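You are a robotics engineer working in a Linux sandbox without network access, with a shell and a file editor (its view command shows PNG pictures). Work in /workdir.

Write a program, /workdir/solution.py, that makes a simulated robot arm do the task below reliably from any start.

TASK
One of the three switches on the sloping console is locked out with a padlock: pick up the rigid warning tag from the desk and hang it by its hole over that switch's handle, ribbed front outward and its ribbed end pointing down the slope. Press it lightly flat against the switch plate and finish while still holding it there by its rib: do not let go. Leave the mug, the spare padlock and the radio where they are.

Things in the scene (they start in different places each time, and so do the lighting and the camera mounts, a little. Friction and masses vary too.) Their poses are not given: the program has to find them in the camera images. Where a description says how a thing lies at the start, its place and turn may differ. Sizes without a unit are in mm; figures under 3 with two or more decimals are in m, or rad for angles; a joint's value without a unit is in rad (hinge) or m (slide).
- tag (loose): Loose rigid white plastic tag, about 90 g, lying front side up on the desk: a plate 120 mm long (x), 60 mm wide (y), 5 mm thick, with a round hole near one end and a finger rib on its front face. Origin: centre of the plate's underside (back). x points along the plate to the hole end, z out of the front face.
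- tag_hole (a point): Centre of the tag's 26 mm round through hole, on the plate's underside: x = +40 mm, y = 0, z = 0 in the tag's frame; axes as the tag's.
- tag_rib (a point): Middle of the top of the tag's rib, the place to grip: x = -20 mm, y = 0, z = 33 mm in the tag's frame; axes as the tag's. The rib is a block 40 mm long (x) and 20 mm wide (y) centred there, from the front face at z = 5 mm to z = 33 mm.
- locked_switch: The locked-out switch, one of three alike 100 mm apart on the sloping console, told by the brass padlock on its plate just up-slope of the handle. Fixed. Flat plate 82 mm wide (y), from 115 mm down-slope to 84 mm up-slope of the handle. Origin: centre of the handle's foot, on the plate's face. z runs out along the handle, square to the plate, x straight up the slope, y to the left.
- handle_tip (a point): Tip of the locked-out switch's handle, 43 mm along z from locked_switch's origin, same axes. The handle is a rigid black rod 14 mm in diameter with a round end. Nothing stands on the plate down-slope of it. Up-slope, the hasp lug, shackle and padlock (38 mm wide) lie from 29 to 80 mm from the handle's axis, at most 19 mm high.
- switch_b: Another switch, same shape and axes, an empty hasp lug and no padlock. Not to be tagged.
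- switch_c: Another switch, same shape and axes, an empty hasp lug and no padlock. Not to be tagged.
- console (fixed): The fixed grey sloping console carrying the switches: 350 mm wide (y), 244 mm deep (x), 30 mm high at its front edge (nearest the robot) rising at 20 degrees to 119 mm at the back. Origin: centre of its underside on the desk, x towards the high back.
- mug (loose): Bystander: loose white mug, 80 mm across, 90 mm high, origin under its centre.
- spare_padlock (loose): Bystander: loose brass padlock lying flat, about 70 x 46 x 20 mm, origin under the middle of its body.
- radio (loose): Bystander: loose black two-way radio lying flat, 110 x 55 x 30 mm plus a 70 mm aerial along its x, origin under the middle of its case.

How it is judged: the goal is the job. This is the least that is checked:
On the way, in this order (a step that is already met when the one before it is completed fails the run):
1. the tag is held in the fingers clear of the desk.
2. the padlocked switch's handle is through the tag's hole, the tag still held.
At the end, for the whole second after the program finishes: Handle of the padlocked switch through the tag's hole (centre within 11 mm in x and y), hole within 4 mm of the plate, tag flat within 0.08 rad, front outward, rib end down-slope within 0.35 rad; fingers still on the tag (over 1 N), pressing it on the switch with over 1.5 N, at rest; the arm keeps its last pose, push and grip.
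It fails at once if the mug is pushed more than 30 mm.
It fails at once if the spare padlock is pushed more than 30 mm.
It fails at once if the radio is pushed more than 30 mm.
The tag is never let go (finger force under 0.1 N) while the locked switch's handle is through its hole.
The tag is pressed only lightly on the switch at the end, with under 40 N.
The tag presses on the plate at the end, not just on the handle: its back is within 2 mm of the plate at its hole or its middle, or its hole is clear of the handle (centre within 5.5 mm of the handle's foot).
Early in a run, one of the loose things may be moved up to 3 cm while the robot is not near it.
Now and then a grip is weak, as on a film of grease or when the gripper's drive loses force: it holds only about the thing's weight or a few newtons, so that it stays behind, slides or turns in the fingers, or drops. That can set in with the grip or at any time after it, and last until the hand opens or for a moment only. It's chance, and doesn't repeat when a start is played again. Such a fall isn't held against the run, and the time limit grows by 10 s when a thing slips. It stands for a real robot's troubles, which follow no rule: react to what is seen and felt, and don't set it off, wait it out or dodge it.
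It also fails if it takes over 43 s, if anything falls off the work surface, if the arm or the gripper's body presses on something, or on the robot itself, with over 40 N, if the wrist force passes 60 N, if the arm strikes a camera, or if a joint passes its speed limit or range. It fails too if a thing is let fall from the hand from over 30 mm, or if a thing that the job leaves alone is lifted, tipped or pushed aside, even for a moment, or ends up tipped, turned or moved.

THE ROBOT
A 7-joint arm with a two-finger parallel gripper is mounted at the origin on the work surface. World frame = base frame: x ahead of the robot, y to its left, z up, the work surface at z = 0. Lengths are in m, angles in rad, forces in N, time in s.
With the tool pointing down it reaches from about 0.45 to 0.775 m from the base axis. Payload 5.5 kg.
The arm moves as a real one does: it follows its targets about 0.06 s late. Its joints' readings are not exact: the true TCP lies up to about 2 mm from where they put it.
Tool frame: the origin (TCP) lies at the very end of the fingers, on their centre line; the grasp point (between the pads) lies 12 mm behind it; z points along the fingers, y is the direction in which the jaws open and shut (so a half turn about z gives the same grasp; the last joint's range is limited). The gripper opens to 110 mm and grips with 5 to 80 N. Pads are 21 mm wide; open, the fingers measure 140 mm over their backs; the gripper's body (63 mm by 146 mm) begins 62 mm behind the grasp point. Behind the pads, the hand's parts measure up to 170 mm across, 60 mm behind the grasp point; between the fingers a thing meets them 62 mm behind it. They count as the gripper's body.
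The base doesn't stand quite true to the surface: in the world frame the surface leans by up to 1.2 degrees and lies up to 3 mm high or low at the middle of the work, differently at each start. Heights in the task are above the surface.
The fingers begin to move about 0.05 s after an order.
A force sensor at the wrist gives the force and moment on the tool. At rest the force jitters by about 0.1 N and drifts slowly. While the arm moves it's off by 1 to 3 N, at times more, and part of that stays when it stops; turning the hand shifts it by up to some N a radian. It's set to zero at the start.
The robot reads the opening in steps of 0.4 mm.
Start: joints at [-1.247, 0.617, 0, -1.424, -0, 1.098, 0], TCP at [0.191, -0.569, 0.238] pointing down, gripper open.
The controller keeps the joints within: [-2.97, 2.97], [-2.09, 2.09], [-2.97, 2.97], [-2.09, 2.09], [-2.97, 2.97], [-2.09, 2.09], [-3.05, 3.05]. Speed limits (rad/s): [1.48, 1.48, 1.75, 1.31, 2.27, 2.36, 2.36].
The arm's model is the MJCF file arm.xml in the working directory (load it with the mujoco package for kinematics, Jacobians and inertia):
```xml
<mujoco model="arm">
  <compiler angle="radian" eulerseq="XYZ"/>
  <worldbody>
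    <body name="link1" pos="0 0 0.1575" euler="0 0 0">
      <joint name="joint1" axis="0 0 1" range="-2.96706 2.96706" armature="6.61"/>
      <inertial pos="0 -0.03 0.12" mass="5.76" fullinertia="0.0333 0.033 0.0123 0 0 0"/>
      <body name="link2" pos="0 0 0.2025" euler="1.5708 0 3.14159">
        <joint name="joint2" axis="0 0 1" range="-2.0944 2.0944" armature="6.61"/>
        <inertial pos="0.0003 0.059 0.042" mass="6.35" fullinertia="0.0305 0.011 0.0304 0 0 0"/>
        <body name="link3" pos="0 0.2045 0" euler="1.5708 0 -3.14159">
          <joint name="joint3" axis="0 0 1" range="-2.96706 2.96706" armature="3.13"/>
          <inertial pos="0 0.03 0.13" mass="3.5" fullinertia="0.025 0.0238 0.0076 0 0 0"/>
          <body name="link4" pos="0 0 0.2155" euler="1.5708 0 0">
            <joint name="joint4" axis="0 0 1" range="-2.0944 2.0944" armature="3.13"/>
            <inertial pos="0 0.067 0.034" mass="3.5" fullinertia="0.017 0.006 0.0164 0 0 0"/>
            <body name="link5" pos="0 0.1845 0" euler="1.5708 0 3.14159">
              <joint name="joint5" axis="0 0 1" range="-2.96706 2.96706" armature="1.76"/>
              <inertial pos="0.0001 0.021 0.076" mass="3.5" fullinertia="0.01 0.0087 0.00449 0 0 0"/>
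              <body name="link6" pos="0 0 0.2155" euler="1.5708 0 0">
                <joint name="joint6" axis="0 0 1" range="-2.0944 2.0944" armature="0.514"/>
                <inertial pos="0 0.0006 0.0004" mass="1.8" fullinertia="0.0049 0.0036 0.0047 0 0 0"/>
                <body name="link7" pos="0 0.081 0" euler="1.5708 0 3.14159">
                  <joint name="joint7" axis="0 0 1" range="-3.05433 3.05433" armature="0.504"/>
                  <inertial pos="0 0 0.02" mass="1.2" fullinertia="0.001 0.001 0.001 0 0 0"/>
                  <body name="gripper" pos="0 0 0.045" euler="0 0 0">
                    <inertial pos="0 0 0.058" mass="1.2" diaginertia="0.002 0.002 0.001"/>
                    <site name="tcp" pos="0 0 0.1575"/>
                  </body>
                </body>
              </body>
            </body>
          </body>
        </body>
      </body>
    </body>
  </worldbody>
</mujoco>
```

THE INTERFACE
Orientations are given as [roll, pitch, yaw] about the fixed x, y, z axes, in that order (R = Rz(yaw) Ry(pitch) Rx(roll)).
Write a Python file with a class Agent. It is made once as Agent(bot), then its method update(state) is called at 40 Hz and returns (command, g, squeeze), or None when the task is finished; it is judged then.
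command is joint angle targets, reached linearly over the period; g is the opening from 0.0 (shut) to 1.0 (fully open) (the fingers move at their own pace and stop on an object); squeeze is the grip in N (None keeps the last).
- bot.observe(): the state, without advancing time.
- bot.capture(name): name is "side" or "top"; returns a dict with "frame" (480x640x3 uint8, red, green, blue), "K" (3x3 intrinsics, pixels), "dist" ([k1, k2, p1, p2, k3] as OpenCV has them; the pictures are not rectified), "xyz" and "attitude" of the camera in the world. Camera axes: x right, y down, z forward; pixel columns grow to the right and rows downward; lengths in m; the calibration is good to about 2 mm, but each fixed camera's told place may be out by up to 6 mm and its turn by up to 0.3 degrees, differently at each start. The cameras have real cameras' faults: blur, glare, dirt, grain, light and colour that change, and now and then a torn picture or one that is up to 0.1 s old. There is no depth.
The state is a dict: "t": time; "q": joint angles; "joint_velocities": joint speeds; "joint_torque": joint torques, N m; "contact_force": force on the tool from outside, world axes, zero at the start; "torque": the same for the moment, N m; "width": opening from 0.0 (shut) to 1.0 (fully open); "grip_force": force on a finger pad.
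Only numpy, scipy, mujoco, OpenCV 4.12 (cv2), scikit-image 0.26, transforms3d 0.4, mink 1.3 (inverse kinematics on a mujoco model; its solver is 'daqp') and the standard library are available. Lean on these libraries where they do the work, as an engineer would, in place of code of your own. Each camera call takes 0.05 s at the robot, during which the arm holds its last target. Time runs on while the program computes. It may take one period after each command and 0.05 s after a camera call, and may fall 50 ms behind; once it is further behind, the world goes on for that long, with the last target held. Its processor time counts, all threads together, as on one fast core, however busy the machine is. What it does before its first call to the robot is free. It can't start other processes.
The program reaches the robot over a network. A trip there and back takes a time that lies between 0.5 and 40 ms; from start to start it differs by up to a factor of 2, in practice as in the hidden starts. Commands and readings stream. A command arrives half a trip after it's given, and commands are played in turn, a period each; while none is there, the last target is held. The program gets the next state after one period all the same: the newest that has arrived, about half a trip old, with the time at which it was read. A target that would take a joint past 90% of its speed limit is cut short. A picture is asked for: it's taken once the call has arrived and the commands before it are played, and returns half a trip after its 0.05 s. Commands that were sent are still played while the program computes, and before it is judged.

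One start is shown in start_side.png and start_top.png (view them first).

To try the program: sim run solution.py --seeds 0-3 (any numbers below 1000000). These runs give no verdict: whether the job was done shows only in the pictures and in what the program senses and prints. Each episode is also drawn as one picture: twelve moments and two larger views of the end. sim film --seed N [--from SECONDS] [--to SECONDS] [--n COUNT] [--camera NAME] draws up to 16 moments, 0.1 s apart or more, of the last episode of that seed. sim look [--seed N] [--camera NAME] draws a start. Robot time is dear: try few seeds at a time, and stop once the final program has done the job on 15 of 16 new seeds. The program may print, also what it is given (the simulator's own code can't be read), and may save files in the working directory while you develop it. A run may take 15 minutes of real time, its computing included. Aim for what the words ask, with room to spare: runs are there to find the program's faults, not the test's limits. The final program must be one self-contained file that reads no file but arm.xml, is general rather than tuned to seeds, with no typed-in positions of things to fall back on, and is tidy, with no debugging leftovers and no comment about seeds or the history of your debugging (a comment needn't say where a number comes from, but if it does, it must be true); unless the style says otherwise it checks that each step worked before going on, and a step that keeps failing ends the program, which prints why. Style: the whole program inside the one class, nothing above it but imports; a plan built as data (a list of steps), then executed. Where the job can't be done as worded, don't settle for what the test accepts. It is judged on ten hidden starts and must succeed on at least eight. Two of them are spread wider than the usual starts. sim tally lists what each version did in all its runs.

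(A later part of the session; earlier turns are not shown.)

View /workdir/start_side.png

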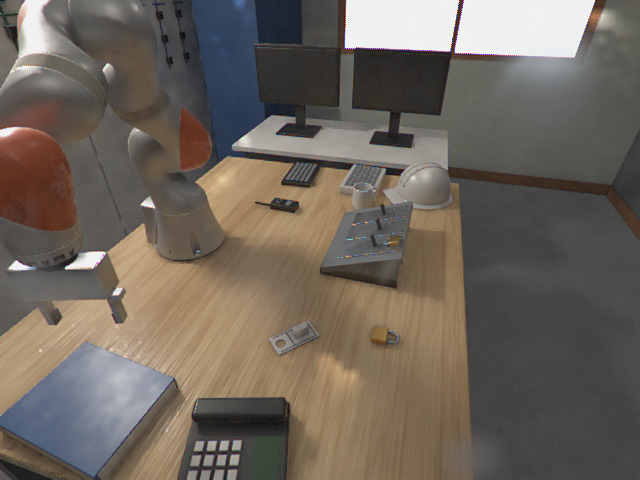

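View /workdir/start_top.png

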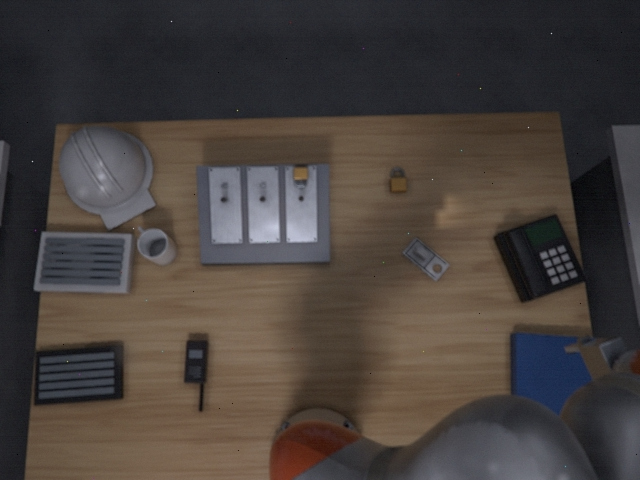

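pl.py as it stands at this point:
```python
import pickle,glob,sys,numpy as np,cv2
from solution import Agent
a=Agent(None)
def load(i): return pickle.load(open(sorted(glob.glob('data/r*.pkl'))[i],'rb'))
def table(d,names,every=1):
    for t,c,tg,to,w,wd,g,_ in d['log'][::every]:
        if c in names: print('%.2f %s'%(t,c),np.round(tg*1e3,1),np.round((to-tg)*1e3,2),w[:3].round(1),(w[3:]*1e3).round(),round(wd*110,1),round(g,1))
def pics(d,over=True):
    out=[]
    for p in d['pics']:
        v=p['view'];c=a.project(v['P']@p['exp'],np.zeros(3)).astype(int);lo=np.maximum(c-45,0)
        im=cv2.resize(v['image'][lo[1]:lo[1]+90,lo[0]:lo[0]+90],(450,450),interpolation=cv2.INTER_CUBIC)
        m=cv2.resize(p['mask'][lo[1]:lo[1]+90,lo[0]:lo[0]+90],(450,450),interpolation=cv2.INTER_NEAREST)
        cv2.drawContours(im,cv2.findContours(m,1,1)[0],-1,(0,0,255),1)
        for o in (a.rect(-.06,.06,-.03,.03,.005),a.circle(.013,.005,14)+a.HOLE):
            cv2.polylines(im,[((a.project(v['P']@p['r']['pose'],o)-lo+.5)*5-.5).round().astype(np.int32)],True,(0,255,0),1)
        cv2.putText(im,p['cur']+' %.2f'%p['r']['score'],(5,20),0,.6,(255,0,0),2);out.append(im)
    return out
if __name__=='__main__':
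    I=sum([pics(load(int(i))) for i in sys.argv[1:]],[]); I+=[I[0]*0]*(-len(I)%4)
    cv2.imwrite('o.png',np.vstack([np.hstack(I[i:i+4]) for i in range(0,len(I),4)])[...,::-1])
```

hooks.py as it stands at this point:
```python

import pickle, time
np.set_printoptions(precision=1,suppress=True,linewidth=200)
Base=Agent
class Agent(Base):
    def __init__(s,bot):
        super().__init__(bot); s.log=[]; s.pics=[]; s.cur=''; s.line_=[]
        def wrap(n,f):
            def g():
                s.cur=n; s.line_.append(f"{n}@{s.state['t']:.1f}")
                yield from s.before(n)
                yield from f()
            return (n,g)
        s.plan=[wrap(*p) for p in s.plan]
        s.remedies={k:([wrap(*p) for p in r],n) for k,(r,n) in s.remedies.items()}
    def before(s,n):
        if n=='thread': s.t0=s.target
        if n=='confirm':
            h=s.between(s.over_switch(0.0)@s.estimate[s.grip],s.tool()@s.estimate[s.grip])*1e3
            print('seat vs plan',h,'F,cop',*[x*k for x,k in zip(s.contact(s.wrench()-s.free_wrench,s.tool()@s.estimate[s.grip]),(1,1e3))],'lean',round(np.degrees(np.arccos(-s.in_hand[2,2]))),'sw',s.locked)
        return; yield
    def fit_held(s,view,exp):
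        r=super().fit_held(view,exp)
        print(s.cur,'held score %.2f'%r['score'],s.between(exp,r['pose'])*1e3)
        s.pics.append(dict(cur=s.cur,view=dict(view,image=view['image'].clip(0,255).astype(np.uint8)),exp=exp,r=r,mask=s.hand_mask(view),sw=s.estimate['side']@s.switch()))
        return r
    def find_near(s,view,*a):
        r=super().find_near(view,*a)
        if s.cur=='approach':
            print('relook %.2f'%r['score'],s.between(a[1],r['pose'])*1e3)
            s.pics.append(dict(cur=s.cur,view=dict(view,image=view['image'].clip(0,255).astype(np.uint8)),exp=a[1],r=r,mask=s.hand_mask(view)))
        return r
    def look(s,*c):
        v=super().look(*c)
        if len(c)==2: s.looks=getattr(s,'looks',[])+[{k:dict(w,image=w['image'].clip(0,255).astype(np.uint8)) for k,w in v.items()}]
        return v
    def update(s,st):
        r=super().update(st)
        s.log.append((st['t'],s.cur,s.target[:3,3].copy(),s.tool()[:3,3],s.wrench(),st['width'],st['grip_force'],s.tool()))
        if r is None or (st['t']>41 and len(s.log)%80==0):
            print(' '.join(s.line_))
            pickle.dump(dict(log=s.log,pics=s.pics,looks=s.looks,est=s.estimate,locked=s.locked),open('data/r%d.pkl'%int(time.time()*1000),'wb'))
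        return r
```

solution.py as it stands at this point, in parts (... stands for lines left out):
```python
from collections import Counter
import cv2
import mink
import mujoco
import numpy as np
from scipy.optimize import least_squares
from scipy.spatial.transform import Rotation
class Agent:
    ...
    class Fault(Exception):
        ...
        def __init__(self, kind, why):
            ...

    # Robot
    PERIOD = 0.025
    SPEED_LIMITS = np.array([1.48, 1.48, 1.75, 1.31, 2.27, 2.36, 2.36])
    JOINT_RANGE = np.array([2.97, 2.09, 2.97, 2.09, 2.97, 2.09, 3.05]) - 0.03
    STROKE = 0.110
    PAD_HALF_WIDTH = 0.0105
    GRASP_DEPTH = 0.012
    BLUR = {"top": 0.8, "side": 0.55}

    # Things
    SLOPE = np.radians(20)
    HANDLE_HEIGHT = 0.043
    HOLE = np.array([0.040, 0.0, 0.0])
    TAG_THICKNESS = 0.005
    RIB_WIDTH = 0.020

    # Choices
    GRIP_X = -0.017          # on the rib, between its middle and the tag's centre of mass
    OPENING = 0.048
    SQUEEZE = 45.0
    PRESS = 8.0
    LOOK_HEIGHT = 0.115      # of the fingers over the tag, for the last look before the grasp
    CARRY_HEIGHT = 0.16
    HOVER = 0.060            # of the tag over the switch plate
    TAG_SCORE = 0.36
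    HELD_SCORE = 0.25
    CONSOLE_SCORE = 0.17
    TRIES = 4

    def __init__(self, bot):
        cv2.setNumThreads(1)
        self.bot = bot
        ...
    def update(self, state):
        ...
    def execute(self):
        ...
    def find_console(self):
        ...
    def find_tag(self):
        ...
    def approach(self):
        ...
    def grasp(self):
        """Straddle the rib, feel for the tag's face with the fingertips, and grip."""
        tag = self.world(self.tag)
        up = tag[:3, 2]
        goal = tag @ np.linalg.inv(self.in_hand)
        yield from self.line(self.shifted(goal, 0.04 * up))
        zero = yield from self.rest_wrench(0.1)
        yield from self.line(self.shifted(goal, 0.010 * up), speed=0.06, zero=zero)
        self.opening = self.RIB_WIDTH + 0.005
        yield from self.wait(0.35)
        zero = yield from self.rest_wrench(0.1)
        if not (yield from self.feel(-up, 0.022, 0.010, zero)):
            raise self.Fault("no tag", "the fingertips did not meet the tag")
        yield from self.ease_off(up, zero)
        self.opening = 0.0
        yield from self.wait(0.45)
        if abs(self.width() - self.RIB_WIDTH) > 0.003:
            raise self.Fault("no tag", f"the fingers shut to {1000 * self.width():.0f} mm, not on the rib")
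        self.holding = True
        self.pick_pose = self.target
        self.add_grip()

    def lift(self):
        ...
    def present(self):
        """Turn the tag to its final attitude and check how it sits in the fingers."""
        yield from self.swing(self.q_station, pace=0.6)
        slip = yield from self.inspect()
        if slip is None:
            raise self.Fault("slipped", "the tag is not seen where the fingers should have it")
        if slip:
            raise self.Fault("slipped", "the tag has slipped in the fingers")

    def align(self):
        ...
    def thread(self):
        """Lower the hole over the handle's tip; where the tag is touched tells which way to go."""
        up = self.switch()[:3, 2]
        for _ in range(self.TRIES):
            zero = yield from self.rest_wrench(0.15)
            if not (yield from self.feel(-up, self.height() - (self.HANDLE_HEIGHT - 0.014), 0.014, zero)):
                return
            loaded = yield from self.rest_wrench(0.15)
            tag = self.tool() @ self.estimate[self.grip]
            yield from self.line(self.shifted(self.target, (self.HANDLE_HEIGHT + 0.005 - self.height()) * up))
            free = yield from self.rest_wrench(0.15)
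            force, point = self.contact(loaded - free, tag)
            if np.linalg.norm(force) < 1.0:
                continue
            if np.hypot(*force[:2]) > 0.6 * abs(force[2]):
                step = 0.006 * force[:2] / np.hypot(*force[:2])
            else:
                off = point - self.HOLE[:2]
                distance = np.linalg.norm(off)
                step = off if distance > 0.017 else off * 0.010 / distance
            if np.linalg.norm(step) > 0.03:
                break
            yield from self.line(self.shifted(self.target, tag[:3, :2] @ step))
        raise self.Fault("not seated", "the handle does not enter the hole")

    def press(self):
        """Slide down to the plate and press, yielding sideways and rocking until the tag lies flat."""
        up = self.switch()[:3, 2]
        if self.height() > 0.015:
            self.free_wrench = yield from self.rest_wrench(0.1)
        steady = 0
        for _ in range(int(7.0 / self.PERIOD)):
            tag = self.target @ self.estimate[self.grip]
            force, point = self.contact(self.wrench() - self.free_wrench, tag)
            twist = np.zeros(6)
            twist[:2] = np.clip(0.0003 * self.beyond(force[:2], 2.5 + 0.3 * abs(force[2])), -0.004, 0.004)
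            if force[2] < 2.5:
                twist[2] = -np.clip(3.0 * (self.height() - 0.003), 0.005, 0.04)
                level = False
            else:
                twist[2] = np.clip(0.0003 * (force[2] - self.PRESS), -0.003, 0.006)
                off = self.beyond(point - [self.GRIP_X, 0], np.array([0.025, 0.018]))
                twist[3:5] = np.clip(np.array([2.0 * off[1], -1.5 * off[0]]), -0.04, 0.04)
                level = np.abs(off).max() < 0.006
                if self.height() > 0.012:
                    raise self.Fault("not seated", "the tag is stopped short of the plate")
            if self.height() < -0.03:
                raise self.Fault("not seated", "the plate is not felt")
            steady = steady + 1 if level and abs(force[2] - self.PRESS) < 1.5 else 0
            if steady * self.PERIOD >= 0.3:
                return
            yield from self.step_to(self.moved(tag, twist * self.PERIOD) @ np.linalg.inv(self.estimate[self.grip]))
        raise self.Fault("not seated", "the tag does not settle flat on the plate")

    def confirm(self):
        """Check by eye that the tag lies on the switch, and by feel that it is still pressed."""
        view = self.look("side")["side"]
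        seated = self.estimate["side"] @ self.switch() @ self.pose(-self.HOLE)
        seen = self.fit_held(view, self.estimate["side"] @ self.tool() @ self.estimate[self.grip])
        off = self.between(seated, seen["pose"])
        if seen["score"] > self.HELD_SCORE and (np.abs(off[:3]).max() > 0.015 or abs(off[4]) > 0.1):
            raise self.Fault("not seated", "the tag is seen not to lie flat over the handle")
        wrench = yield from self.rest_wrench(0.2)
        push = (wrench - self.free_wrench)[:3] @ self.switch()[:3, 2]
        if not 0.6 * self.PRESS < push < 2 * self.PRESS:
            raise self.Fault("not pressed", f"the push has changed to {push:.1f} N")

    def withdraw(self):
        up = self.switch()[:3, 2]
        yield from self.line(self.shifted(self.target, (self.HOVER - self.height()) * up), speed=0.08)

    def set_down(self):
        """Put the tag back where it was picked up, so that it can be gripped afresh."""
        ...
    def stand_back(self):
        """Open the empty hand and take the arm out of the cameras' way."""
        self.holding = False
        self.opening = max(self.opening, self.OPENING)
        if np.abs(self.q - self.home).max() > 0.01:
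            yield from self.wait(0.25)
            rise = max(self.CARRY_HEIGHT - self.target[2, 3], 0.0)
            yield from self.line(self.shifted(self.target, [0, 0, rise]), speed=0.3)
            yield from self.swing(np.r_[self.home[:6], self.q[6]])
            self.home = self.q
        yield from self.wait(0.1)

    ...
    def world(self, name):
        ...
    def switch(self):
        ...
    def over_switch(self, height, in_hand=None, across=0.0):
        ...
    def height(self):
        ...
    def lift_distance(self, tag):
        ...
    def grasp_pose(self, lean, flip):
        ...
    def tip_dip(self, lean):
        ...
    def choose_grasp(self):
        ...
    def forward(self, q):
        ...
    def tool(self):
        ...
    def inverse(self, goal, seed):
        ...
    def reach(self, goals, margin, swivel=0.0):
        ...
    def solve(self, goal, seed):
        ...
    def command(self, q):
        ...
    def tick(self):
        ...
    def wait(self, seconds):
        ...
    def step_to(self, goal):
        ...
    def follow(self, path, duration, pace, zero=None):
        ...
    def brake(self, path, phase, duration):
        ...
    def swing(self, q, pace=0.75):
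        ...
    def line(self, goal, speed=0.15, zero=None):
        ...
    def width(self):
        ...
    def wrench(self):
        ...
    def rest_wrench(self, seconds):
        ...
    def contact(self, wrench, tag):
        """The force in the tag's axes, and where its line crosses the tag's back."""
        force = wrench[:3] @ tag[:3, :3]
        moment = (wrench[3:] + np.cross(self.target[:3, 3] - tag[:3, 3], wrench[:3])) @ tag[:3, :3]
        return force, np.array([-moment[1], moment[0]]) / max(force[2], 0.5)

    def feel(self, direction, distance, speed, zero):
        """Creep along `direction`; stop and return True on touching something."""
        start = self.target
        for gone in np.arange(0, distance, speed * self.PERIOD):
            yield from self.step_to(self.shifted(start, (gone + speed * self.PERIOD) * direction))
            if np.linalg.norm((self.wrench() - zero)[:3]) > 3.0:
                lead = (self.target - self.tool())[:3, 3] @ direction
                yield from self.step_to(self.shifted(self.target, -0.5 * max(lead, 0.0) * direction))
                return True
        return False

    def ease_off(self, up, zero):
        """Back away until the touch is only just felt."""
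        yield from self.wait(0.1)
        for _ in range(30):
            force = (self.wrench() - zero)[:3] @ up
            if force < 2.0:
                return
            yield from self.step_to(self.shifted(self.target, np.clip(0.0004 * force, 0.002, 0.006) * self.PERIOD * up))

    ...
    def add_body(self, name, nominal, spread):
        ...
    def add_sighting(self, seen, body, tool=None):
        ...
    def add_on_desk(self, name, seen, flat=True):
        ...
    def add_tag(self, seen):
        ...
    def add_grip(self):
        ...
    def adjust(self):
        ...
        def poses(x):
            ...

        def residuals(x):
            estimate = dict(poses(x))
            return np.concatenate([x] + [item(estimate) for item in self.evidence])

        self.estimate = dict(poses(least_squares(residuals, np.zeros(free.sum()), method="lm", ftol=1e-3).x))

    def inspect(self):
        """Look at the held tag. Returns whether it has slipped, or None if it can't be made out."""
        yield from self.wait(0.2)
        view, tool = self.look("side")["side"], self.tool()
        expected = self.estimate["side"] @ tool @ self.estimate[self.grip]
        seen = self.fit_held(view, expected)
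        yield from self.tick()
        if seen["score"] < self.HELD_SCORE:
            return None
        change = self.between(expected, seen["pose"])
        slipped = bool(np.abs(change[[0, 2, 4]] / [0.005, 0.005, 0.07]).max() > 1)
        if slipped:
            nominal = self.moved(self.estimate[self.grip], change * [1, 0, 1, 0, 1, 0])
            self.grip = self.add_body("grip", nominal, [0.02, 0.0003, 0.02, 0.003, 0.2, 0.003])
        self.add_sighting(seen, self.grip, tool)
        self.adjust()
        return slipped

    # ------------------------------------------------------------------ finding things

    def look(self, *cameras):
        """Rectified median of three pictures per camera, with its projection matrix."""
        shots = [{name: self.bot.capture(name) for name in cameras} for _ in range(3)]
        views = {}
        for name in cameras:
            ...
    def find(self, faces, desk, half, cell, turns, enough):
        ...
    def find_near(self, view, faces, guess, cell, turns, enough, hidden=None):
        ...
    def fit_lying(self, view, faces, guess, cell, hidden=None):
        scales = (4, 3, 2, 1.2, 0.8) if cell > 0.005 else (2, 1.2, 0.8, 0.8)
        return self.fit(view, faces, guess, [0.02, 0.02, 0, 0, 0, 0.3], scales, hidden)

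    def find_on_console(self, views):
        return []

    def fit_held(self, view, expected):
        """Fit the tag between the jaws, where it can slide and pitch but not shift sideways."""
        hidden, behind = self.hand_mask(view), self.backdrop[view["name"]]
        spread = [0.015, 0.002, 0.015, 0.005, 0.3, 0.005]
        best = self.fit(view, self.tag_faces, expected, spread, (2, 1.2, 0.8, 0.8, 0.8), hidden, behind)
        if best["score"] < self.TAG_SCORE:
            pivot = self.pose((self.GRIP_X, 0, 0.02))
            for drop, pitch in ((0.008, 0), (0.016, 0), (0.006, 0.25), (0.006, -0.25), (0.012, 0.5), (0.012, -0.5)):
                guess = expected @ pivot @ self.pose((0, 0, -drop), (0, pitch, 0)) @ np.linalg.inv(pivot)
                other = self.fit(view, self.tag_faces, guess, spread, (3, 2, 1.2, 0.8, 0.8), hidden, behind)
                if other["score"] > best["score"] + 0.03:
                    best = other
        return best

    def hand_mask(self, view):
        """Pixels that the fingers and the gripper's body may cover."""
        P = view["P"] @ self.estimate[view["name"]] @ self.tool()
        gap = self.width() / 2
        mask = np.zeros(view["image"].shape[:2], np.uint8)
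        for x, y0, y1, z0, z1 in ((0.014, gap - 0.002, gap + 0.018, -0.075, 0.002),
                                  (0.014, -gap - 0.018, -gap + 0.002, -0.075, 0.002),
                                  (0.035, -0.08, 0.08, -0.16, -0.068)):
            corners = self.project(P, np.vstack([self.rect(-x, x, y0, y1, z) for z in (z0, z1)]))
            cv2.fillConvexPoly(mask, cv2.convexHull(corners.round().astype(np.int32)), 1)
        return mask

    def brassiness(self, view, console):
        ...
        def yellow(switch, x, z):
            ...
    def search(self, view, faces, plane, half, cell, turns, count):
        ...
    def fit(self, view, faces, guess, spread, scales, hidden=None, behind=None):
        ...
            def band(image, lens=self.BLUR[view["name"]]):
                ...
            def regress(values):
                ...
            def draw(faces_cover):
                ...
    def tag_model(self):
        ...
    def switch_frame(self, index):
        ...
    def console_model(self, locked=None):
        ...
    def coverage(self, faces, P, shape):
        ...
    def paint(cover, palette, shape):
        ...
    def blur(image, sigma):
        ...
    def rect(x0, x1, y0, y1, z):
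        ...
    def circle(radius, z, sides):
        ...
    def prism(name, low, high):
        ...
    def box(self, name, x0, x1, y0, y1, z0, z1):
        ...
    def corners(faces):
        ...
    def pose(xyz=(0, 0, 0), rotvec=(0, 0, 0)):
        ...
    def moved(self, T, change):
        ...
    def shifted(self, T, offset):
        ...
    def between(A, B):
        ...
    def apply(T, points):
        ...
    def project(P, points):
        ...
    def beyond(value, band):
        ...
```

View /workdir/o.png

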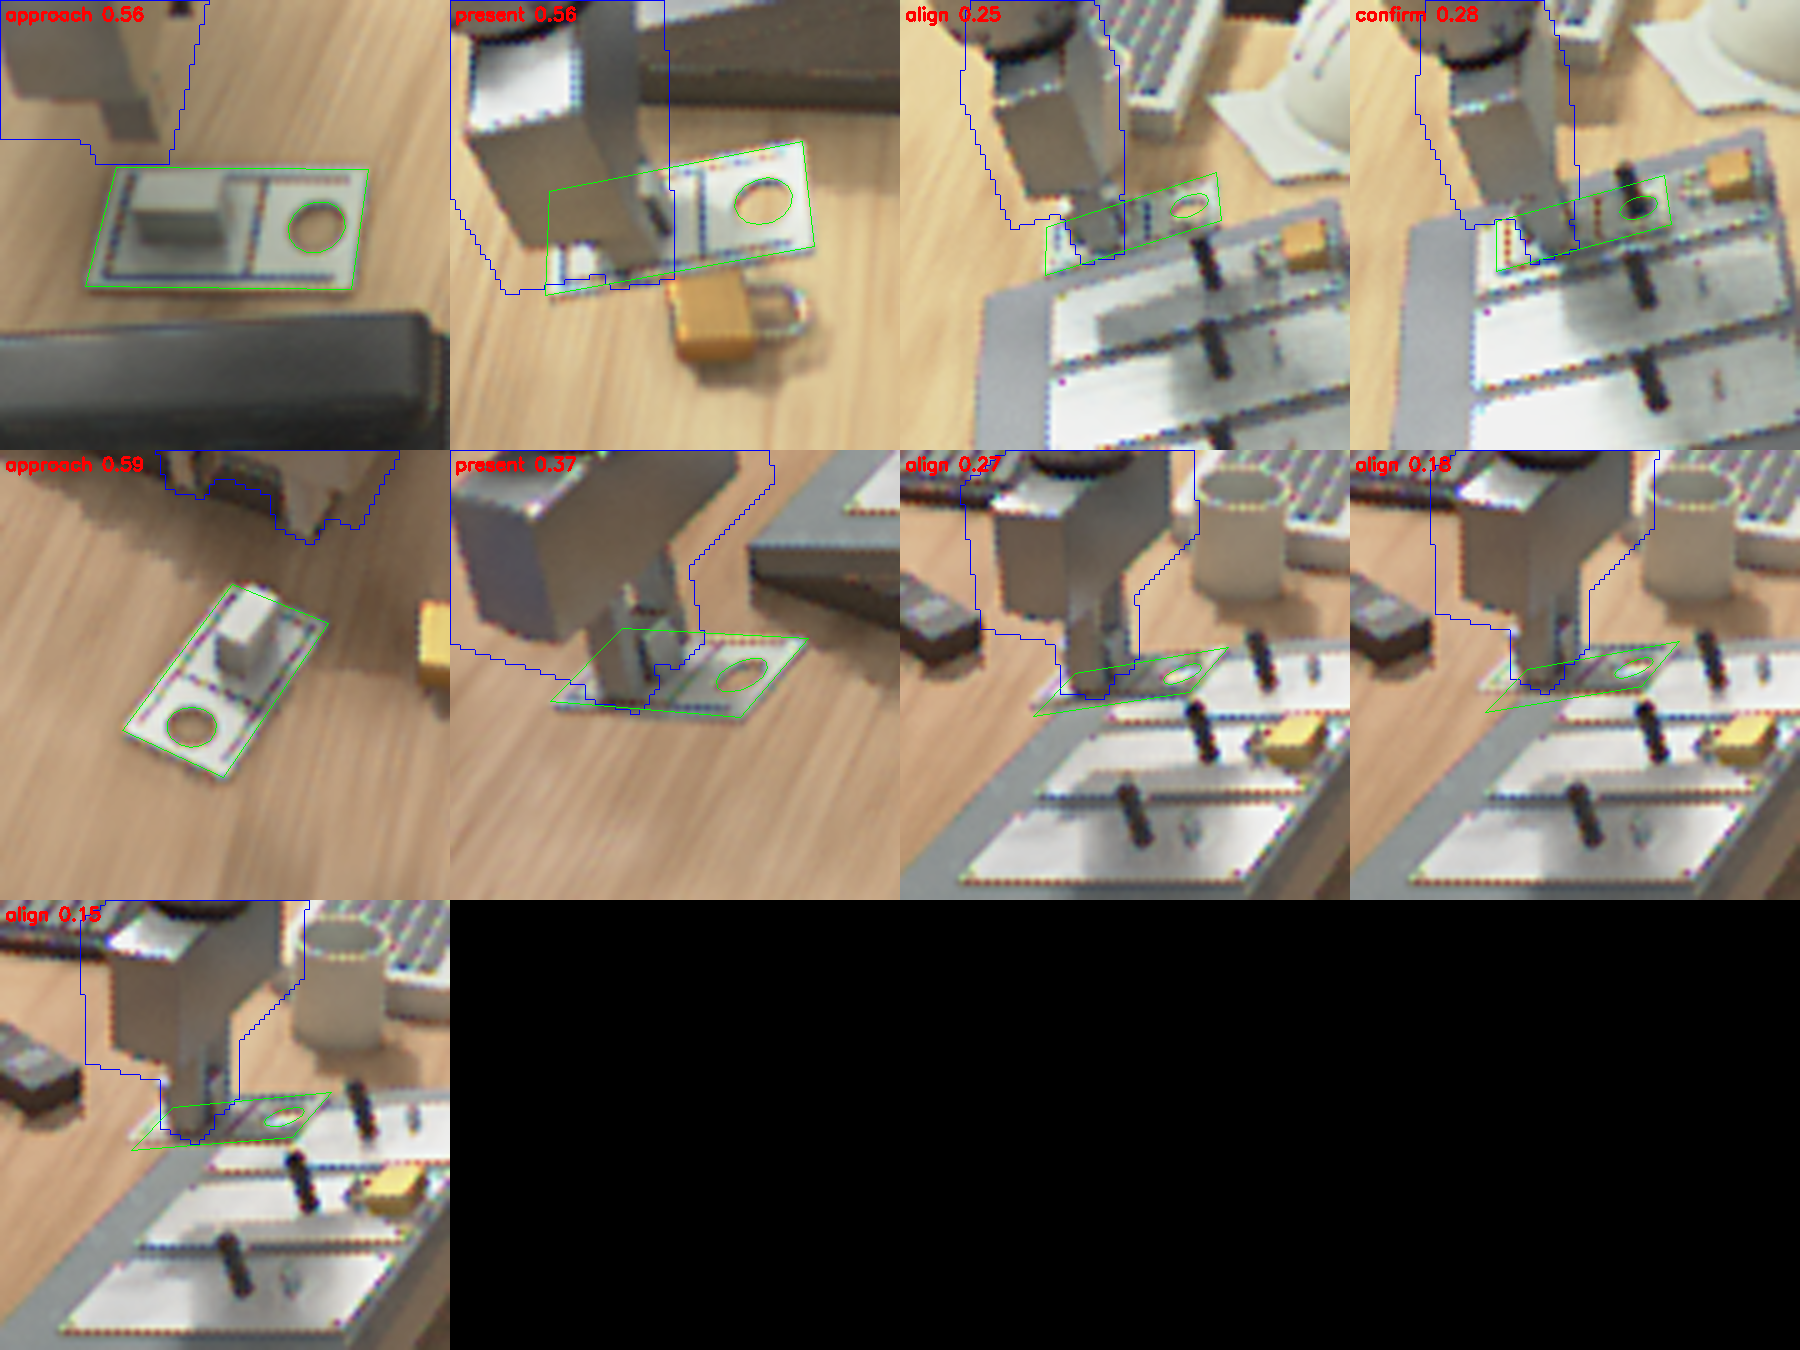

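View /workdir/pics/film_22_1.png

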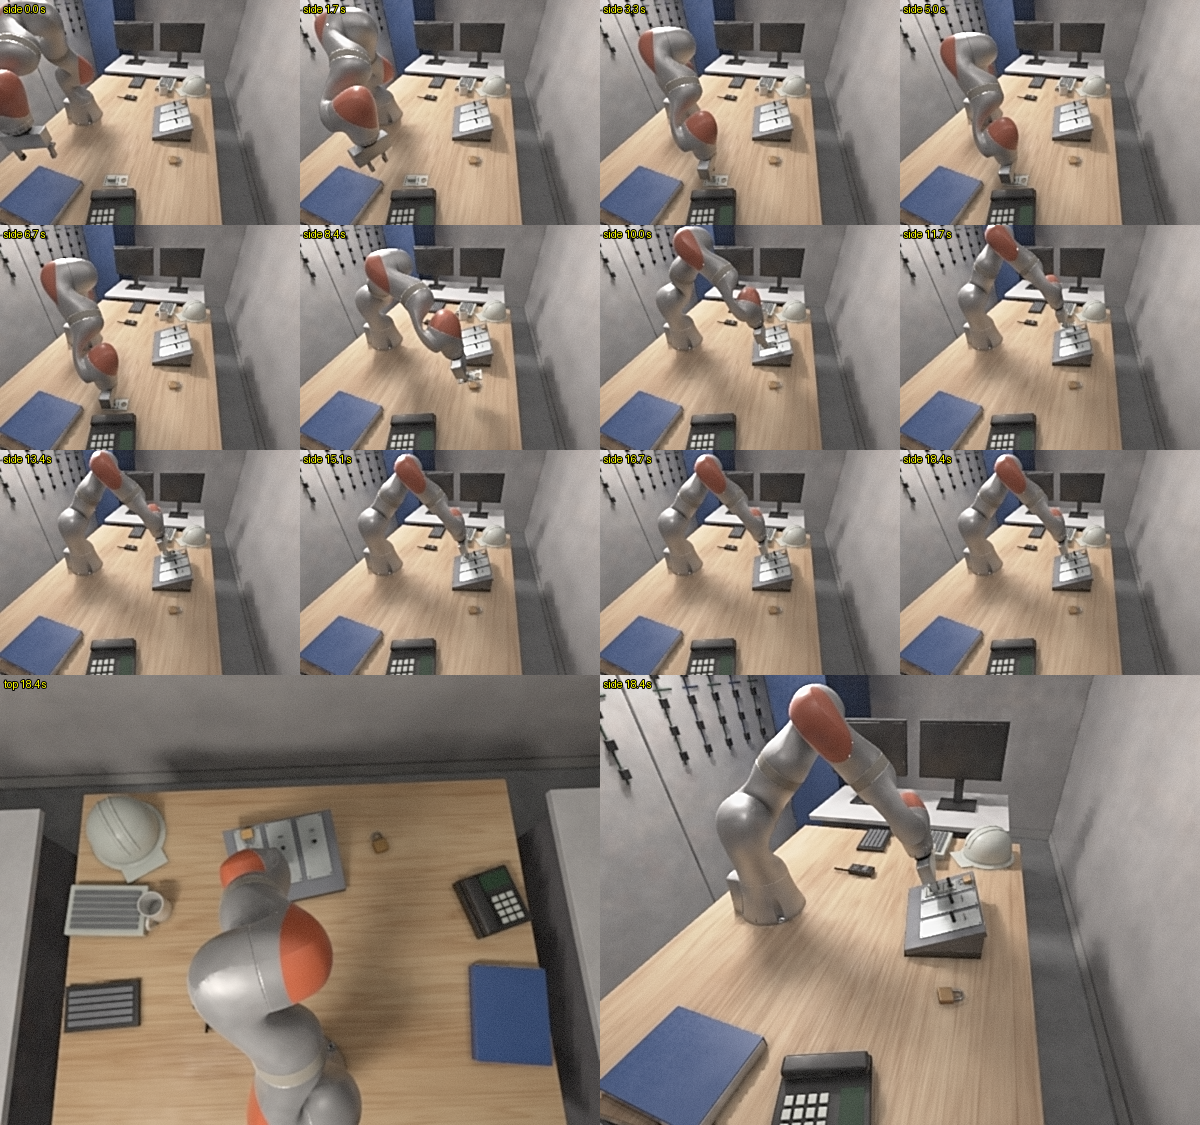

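```bash
cd /workdir; python3 - <<'E'
s=open('solution.py').read()
def rep(a,b):
    global s
    assert a in s,a
    s=s.replace(a,b)
def block(a,b,new):
    global s
    i=s.index(a);j=s.index(b,i);s=s[:i]+new+s[j:]
rep("    GRASP_DEPTH = 0.012\n","    GRASP_DEPTH = 0.012\n    SENSOR = np.array([0, 0, -0.1575])   # the flange in the tool's frame; moments are about it\n")
rep("np.cross(self.target[:3, 3] - tag[:3, 3], wrench[:3])","np.cross(self.apply(self.target, self.SENSOR) - tag[:3, 3], wrench[:3])")
rep("PRESS = 8.0","PRESS = 10.0")
rep("0.010 * up), speed=0.06, zero=zero)","0.008 * up), speed=0.08, zero=zero)")
rep("0.022, 0.010, zero","0.02, 0.007, zero")
rep("yield from self.wait(0.35)\n        zero","yield from self.wait(0.25)\n        zero")
rep("0.014), 0.014, zero","0.014), 0.011, zero")
rep("-0.5 * max(lead, 0.0)","-0.7 * max(lead, 0.0)")
rep("np.clip(0.0004 * force, 0.002, 0.006)","np.clip(0.00015 * force, 0.0006, 0.004)")
block("    def press(self):","    def withdraw",'''    def press(self):
        """Slide down to the plate and press, yielding sideways and rocking until the tag lies flat."""
        if self.height() > 0.02:
            self.free_wrench = yield from self.rest_wrench(0.1)
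        loose, rocked, steady = 1.0, 0.0, 0.0    # seconds without contact, on one end, and settled
        for _ in range(int(8.0 / self.PERIOD)):
            tag = self.target @ self.estimate[self.grip]
            force, point = self.contact(self.wrench() - self.free_wrench, tag)
            loose = loose + self.PERIOD if force[2] < 2.5 else 0.0
            twist = np.zeros(6)
            twist[:2] = np.clip(0.0002 * self.beyond(force[:2], 2.5 + 0.2 * abs(force[2])), -0.004, 0.004)
            if loose > 0.3:
                twist[2] = -np.clip(3.0 * (self.height() - 0.004), 0.004, 0.03)
            else:
                twist[2] = np.clip(0.00007 * (force[2] - self.PRESS), -0.001, 0.003)
            end = 0.0 if loose else np.sign(self.beyond(point[0] + 0.005, 0.035))
            rocked = rocked + end * self.PERIOD if end * rocked >= 0 and end else 0.0
            twist[4] = -end * min(0.01 + 0.04 * abs(rocked), 0.06)
            twist[2] += twist[4] * 0.055 * end
            steady = steady + self.PERIOD if not end and abs(force[2] - self.PRESS) < 2.0 else 0.0
            if steady >= 0.3:
                if self.height() > 0.012:
                    raise self.Fault("not seated", "the tag is stopped short of the plate")
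                return
            if self.height() < -0.02:
                raise self.Fault("not seated", "the plate is not felt")
            yield from self.step_to(self.moved(tag, twist * self.PERIOD) @ np.linalg.inv(self.estimate[self.grip]))
        raise self.Fault("not seated", "the tag does not settle flat on the plate")

    def confirm(self):
        """Check by eye that the tag lies on the switch, and by feel that it is still pressed."""
        view = self.look("side")["side"]
        seated = self.estimate["side"] @ self.switch() @ self.pose(-self.HOLE)
        seen, _ = self.fit_held(view, self.estimate["side"] @ self.tool() @ self.estimate[self.grip])
        off = self.between(seated, seen["pose"])
        if seen["score"] > self.TAG_SCORE and (np.abs(off[:3]).max() > 0.015 or abs(off[4]) > 0.1):
            raise self.Fault("not seated", "the tag is seen not to lie flat over the handle")
        wrench = yield from self.rest_wrench(0.2)
        push = (wrench - self.free_wrench)[:3] @ self.switch()[:3, 2]
        if not 0.6 * self.PRESS < push < 1.6 * self.PRESS:
            raise self.Fault("not pressed", f"the push has changed to {push:.1f} N")

''')
block("    def inspect(self):","    # ------------------------------------------------------------------ finding",'''    def inspect(self):
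        """Look at the held tag and learn from it. Returns the fit's score and whether it slipped."""
        yield from self.wait(0.2)
        view, tool = self.look("side")["side"], self.tool()
        expected = self.estimate["side"] @ tool @ self.estimate[self.grip]
        seen, slipped = self.fit_held(view, expected)
        yield from self.tick()
        if slipped:
            nominal = self.moved(self.estimate[self.grip], self.between(expected, seen["pose"]) * [1, 0, 1, 0, 1, 0])
            self.grip = self.add_body("grip", nominal, [0.02, 0.0003, 0.02, 0.003, 0.2, 0.003])
        if slipped or seen["score"] > self.HELD_SCORE:
            self.add_sighting(seen, self.grip, tool)
            self.adjust()
        return seen["score"], slipped

''')
block("        slip = yield from self.inspect()","    def align",'''        score, slipped = yield from self.inspect()
        if slipped:
            raise self.Fault("slipped", "the tag has slipped in the fingers")
        if score < 0.5 * self.HELD_SCORE:
            raise self.Fault("slipped", "the tag is not seen where the fingers should have it")

''')
block("    def fit_held","    def hand_mask",'''    def fit_held(self, view, expected):
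        """Fit the tag between the jaws. Returns the sighting and whether the tag has slipped.

        It can slide and pitch there but not shift sideways. A slip is believed only if it
        explains the picture clearly better than an unchanged grip does.
        """
        extras = self.hand_mask(view), self.backdrop[view["name"]]
        firm = self.fit(view, self.tag_faces, expected, [0.002, 0.001, 0.002, 0.005, 0.008, 0.005], (1.2, 0.8, 0.8), *extras)
        pivot = self.pose((self.GRIP_X, 0, 0.02))
        slips = [(0, 0)]
        if firm["score"] < self.TAG_SCORE:
            slips += [(0.008, 0), (0.016, 0), (0.006, 0.2), (0.006, -0.2), (0.012, 0.45), (0.012, -0.45)]
        guesses = [expected @ pivot @ self.pose((0, 0, -drop), (0, pitch, 0)) @ np.linalg.inv(pivot) for drop, pitch in slips]
        loose = max((self.fit(view, self.tag_faces, guess, [0.015, 0.002, 0.015, 0.005, 0.3, 0.005],
                              (2, 1.2, 0.8, 0.8, 0.8), *extras) for guess in guesses), key=lambda s: s["score"])
        far = np.abs(self.between(expected, loose["pose"])[[0, 2, 4]] / [0.005, 0.005, 0.06]).max() > 1
        if far and loose["score"] > max(self.HELD_SCORE, firm["score"] + 0.06):
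            return loose, True
        return firm, False

''')
rep("HELD_SCORE = 0.25","HELD_SCORE = 0.30")
open('solution.py','w').write(s)
s=open('hooks.py').read()
rep("r=super().fit_held(view,exp)","r,sl=super().fit_held(view,exp)")
rep("*1e3)\n        s.pics.append(dict(cur=s.cur,view=dict(view,image=view['image'].clip(0,255).astype(np.uint8)),exp=exp,r=r,mask=s.hand_mask(view),sw=s.estimate['side']@s.switch()))\n        return r","*1e3,'SLIP' if sl else '')\n        s.pics.append(dict(cur=s.cur,view=dict(view,image=view['image'].clip(0,255).astype(np.uint8)),exp=exp,r=r,mask=s.hand_mask(view),sw=s.estimate['side']@s.switch()))\n        return r,sl")
open('hooks.py','w').write(s)
E
cat solution.py hooks.py > dev.py; sim run dev.py --seeds 0,2,3,4,5,6 | grep -v drawn; python3 pl.py -6 -5 -4 -3 -2 -1
```

View /workdir/o.png

```text
seed 0: ran (20.74 s, 1.49 s of it while the program computed)
  peaks (forces smoothed over 0.04 s; joint_speed as a share of its limit): {'wrist_N': 15.08, 'joint_speed': 0.75}
  printed:
    relook 0.59 [-0.2  0.3  0.  -0.   0.  -5.5]
    present held score 0.37 [ 1.2 -0.1  0.7 -2.   1.9  0.2] 
    align held score 0.19 [-0.9  0.3  0.3 -1.6 -2.4  0. ] 
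    seat vs plan [-0.1 -0.   0.3 -0.1  3.7  0. ] F,cop [-0.3 -0.7 10.3] [-29.6  -0.8] lean 15 sw 1
    confirm held score 0.20 [ 0.2 -0.4  0.3  0.4 -2.5  0.2] 
    19.4 s: the tag hangs on the locked switch and is held against its plate
    find console@0.0 find tag@0.0 approach@1.2 grasp@2.7 lift@7.0 present@8.3 align@10.6 thread@13.1 press@15.3 confirm@18.7
seed 2: ran (19.04 s, 0.84 s of it while the program computed)
  peaks (forces smoothed over 0.04 s; joint_speed as a share of its limit): {'wrist_N': 16.84, 'joint_speed': 0.74}
  printed:
    relook 0.54 [ 5.9 17.1 -0.   0.  -0.  -4.1]
    present held score 0.52 [ 4.7  0.4  0.9 -1.6 11.6 -0.7] 
    align held score 0.42 [-0.1 -0.  -0.6  0.3  4.2 -1.2] 
    seat vs plan [-0.1 -0.   2.5 -0.1  0.8  0. ] F,cop [-1.1 -1.4 10.3] [-37.9  21.4] lean 5 sw 1
    confirm held score 0.48 [ 0.2 -0.   0.1 -0.2 -0.4 -0.2] 
    17.7 s: the tag hangs on the locked switch and is held against its plate
    find console@0.0 find tag@0.0 approach@1.1 grasp@2.9 lift@7.2 present@8.5 align@9.9 thread@12.2 press@14.4 confirm@17.2
seed 3: ran (18.86 s, 0.92 s of it while the program computed)
  peaks (forces smoothed over 0.04 s; joint_speed as a share of its limit): {'wrist_N': 13.98, 'joint_speed': 0.73}
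  printed:
    relook 0.56 [-0.1 -0.3 -0.   0.   0.  10.2]
    present held score 0.41 [ 1.1 -0.3 -1.6 -0.5 12.  -0.9] 
    align held score 0.37 [ 0.7 -0.6 -2.3  0.5  3.6 -0.9] 
    seat vs plan [-0.1 -0.   4.  -0.   2.7 -0. ] F,cop [-1.1 -1.  10.5] [-36.   30.1] lean 0 sw 2
    confirm held score 0.40 [-0.4 -0.2 -1.2 -0.6 -0.3 -0.5] 
    17.5 s: the tag hangs on the locked switch and is held against its plate
    find console@0.0 find tag@0.0 approach@1.1 grasp@2.5 lift@7.8 present@9.1 align@10.6 thread@12.4 press@14.6 confirm@17.0
seed 4: ran (20.09 s, 1.18 s of it while the program computed)
  peaks (forces smoothed over 0.04 s; joint_speed as a share of its limit): {'wrist_N': 14.37, 'joint_speed': 0.74}
  printed:
    relook 0.46 [ 0.7 -0.2  0.  -0.  -0.  -0.1]
    present held score 0.45 [-2.7 -0.7 -0.6 -0.3 -0.2 -0.2] 
    align held score 0.22 [ 0.4 -0.3 -0.4 -0.5  3.1 -0.9] 
    seat vs plan [ 0.1  0.1  0.6  0.1 -0.1  0. ] F,cop [-1.4 -0.5 10.5] [-5.  15.1] lean 0 sw 0
    confirm held score 0.29 [-0.3 -0.2 -0.9 -0.6  1.7 -0.4] 
    18.8 s: the tag hangs on the locked switch and is held against its plate
    find console@0.0 find tag@0.0 approach@1.0 grasp@2.5 lift@6.4 present@7.7 align@9.9 thread@12.9 press@15.1 confirm@18.1
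seed 5: ran (20.17 s, 1.12 s of it while the program computed)
  peaks (forces smoothed over 0.04 s; joint_speed as a share of its limit): {'wrist_N': 14.89, 'joint_speed': 0.75}
  printed:
    relook 0.53 [-0.5 -0.9 -0.  -0.   0.   4.3]
    present held score 0.47 [-1.7  0.   2.8  2.1  4.9 -0.7] 
    align held score 0.28 [ 0.6  0.1 -0.5 -0.2  0.6 -0.2] 
    seat vs plan [-0.1  0.   0.5 -0.1 12.   0. ] F,cop [-1.4 -0.  10.6] [-27.4 -27.6] lean 5 sw 1
    confirm held score 0.28 [-0.7 -0.  -0.2 -0.2 -1.9  0.1] 
    18.9 s: the tag hangs on the locked switch and is held against its plate
    find console@0.0 find tag@0.0 approach@0.9 grasp@2.6 lift@7.0 present@8.3 align@10.0 thread@12.5 press@14.7 confirm@18.1
seed 6: ran (19.7 s, 1.29 s of it while the program computed)
  peaks (forces smoothed over 0.04 s; joint_speed as a share of its limit): {'wrist_N': 13.47, 'joint_speed': 0.75}
  printed:
    relook 0.50 [ 0.2 -0.6  0.  -0.  -0.   0.3]
    present held score 0.42 [ 0.9  0.1  0.2  0.5  3.9 -1.4] 
    align held score 0.21 [ 0.8 -0.2 -1.2  0.5 -3.   0.8] 
    seat vs plan [-0.1 -0.   2.  -0.1 -0.1  0.1] F,cop [-1.7 -1.1 10.5] [-2.2 22.9] lean 10 sw 1
    confirm held score 0.21 [-0.1 -0.4 -1.6  0.   3.9 -0.3] 
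    18.4 s: the tag hangs on the locked switch and is held against its plate
    find console@0.0 find tag@0.0 approach@1.1 grasp@2.5 lift@7.3 present@8.6 align@10.3 thread@12.8 press@15.0 confirm@17.7
6 run
```

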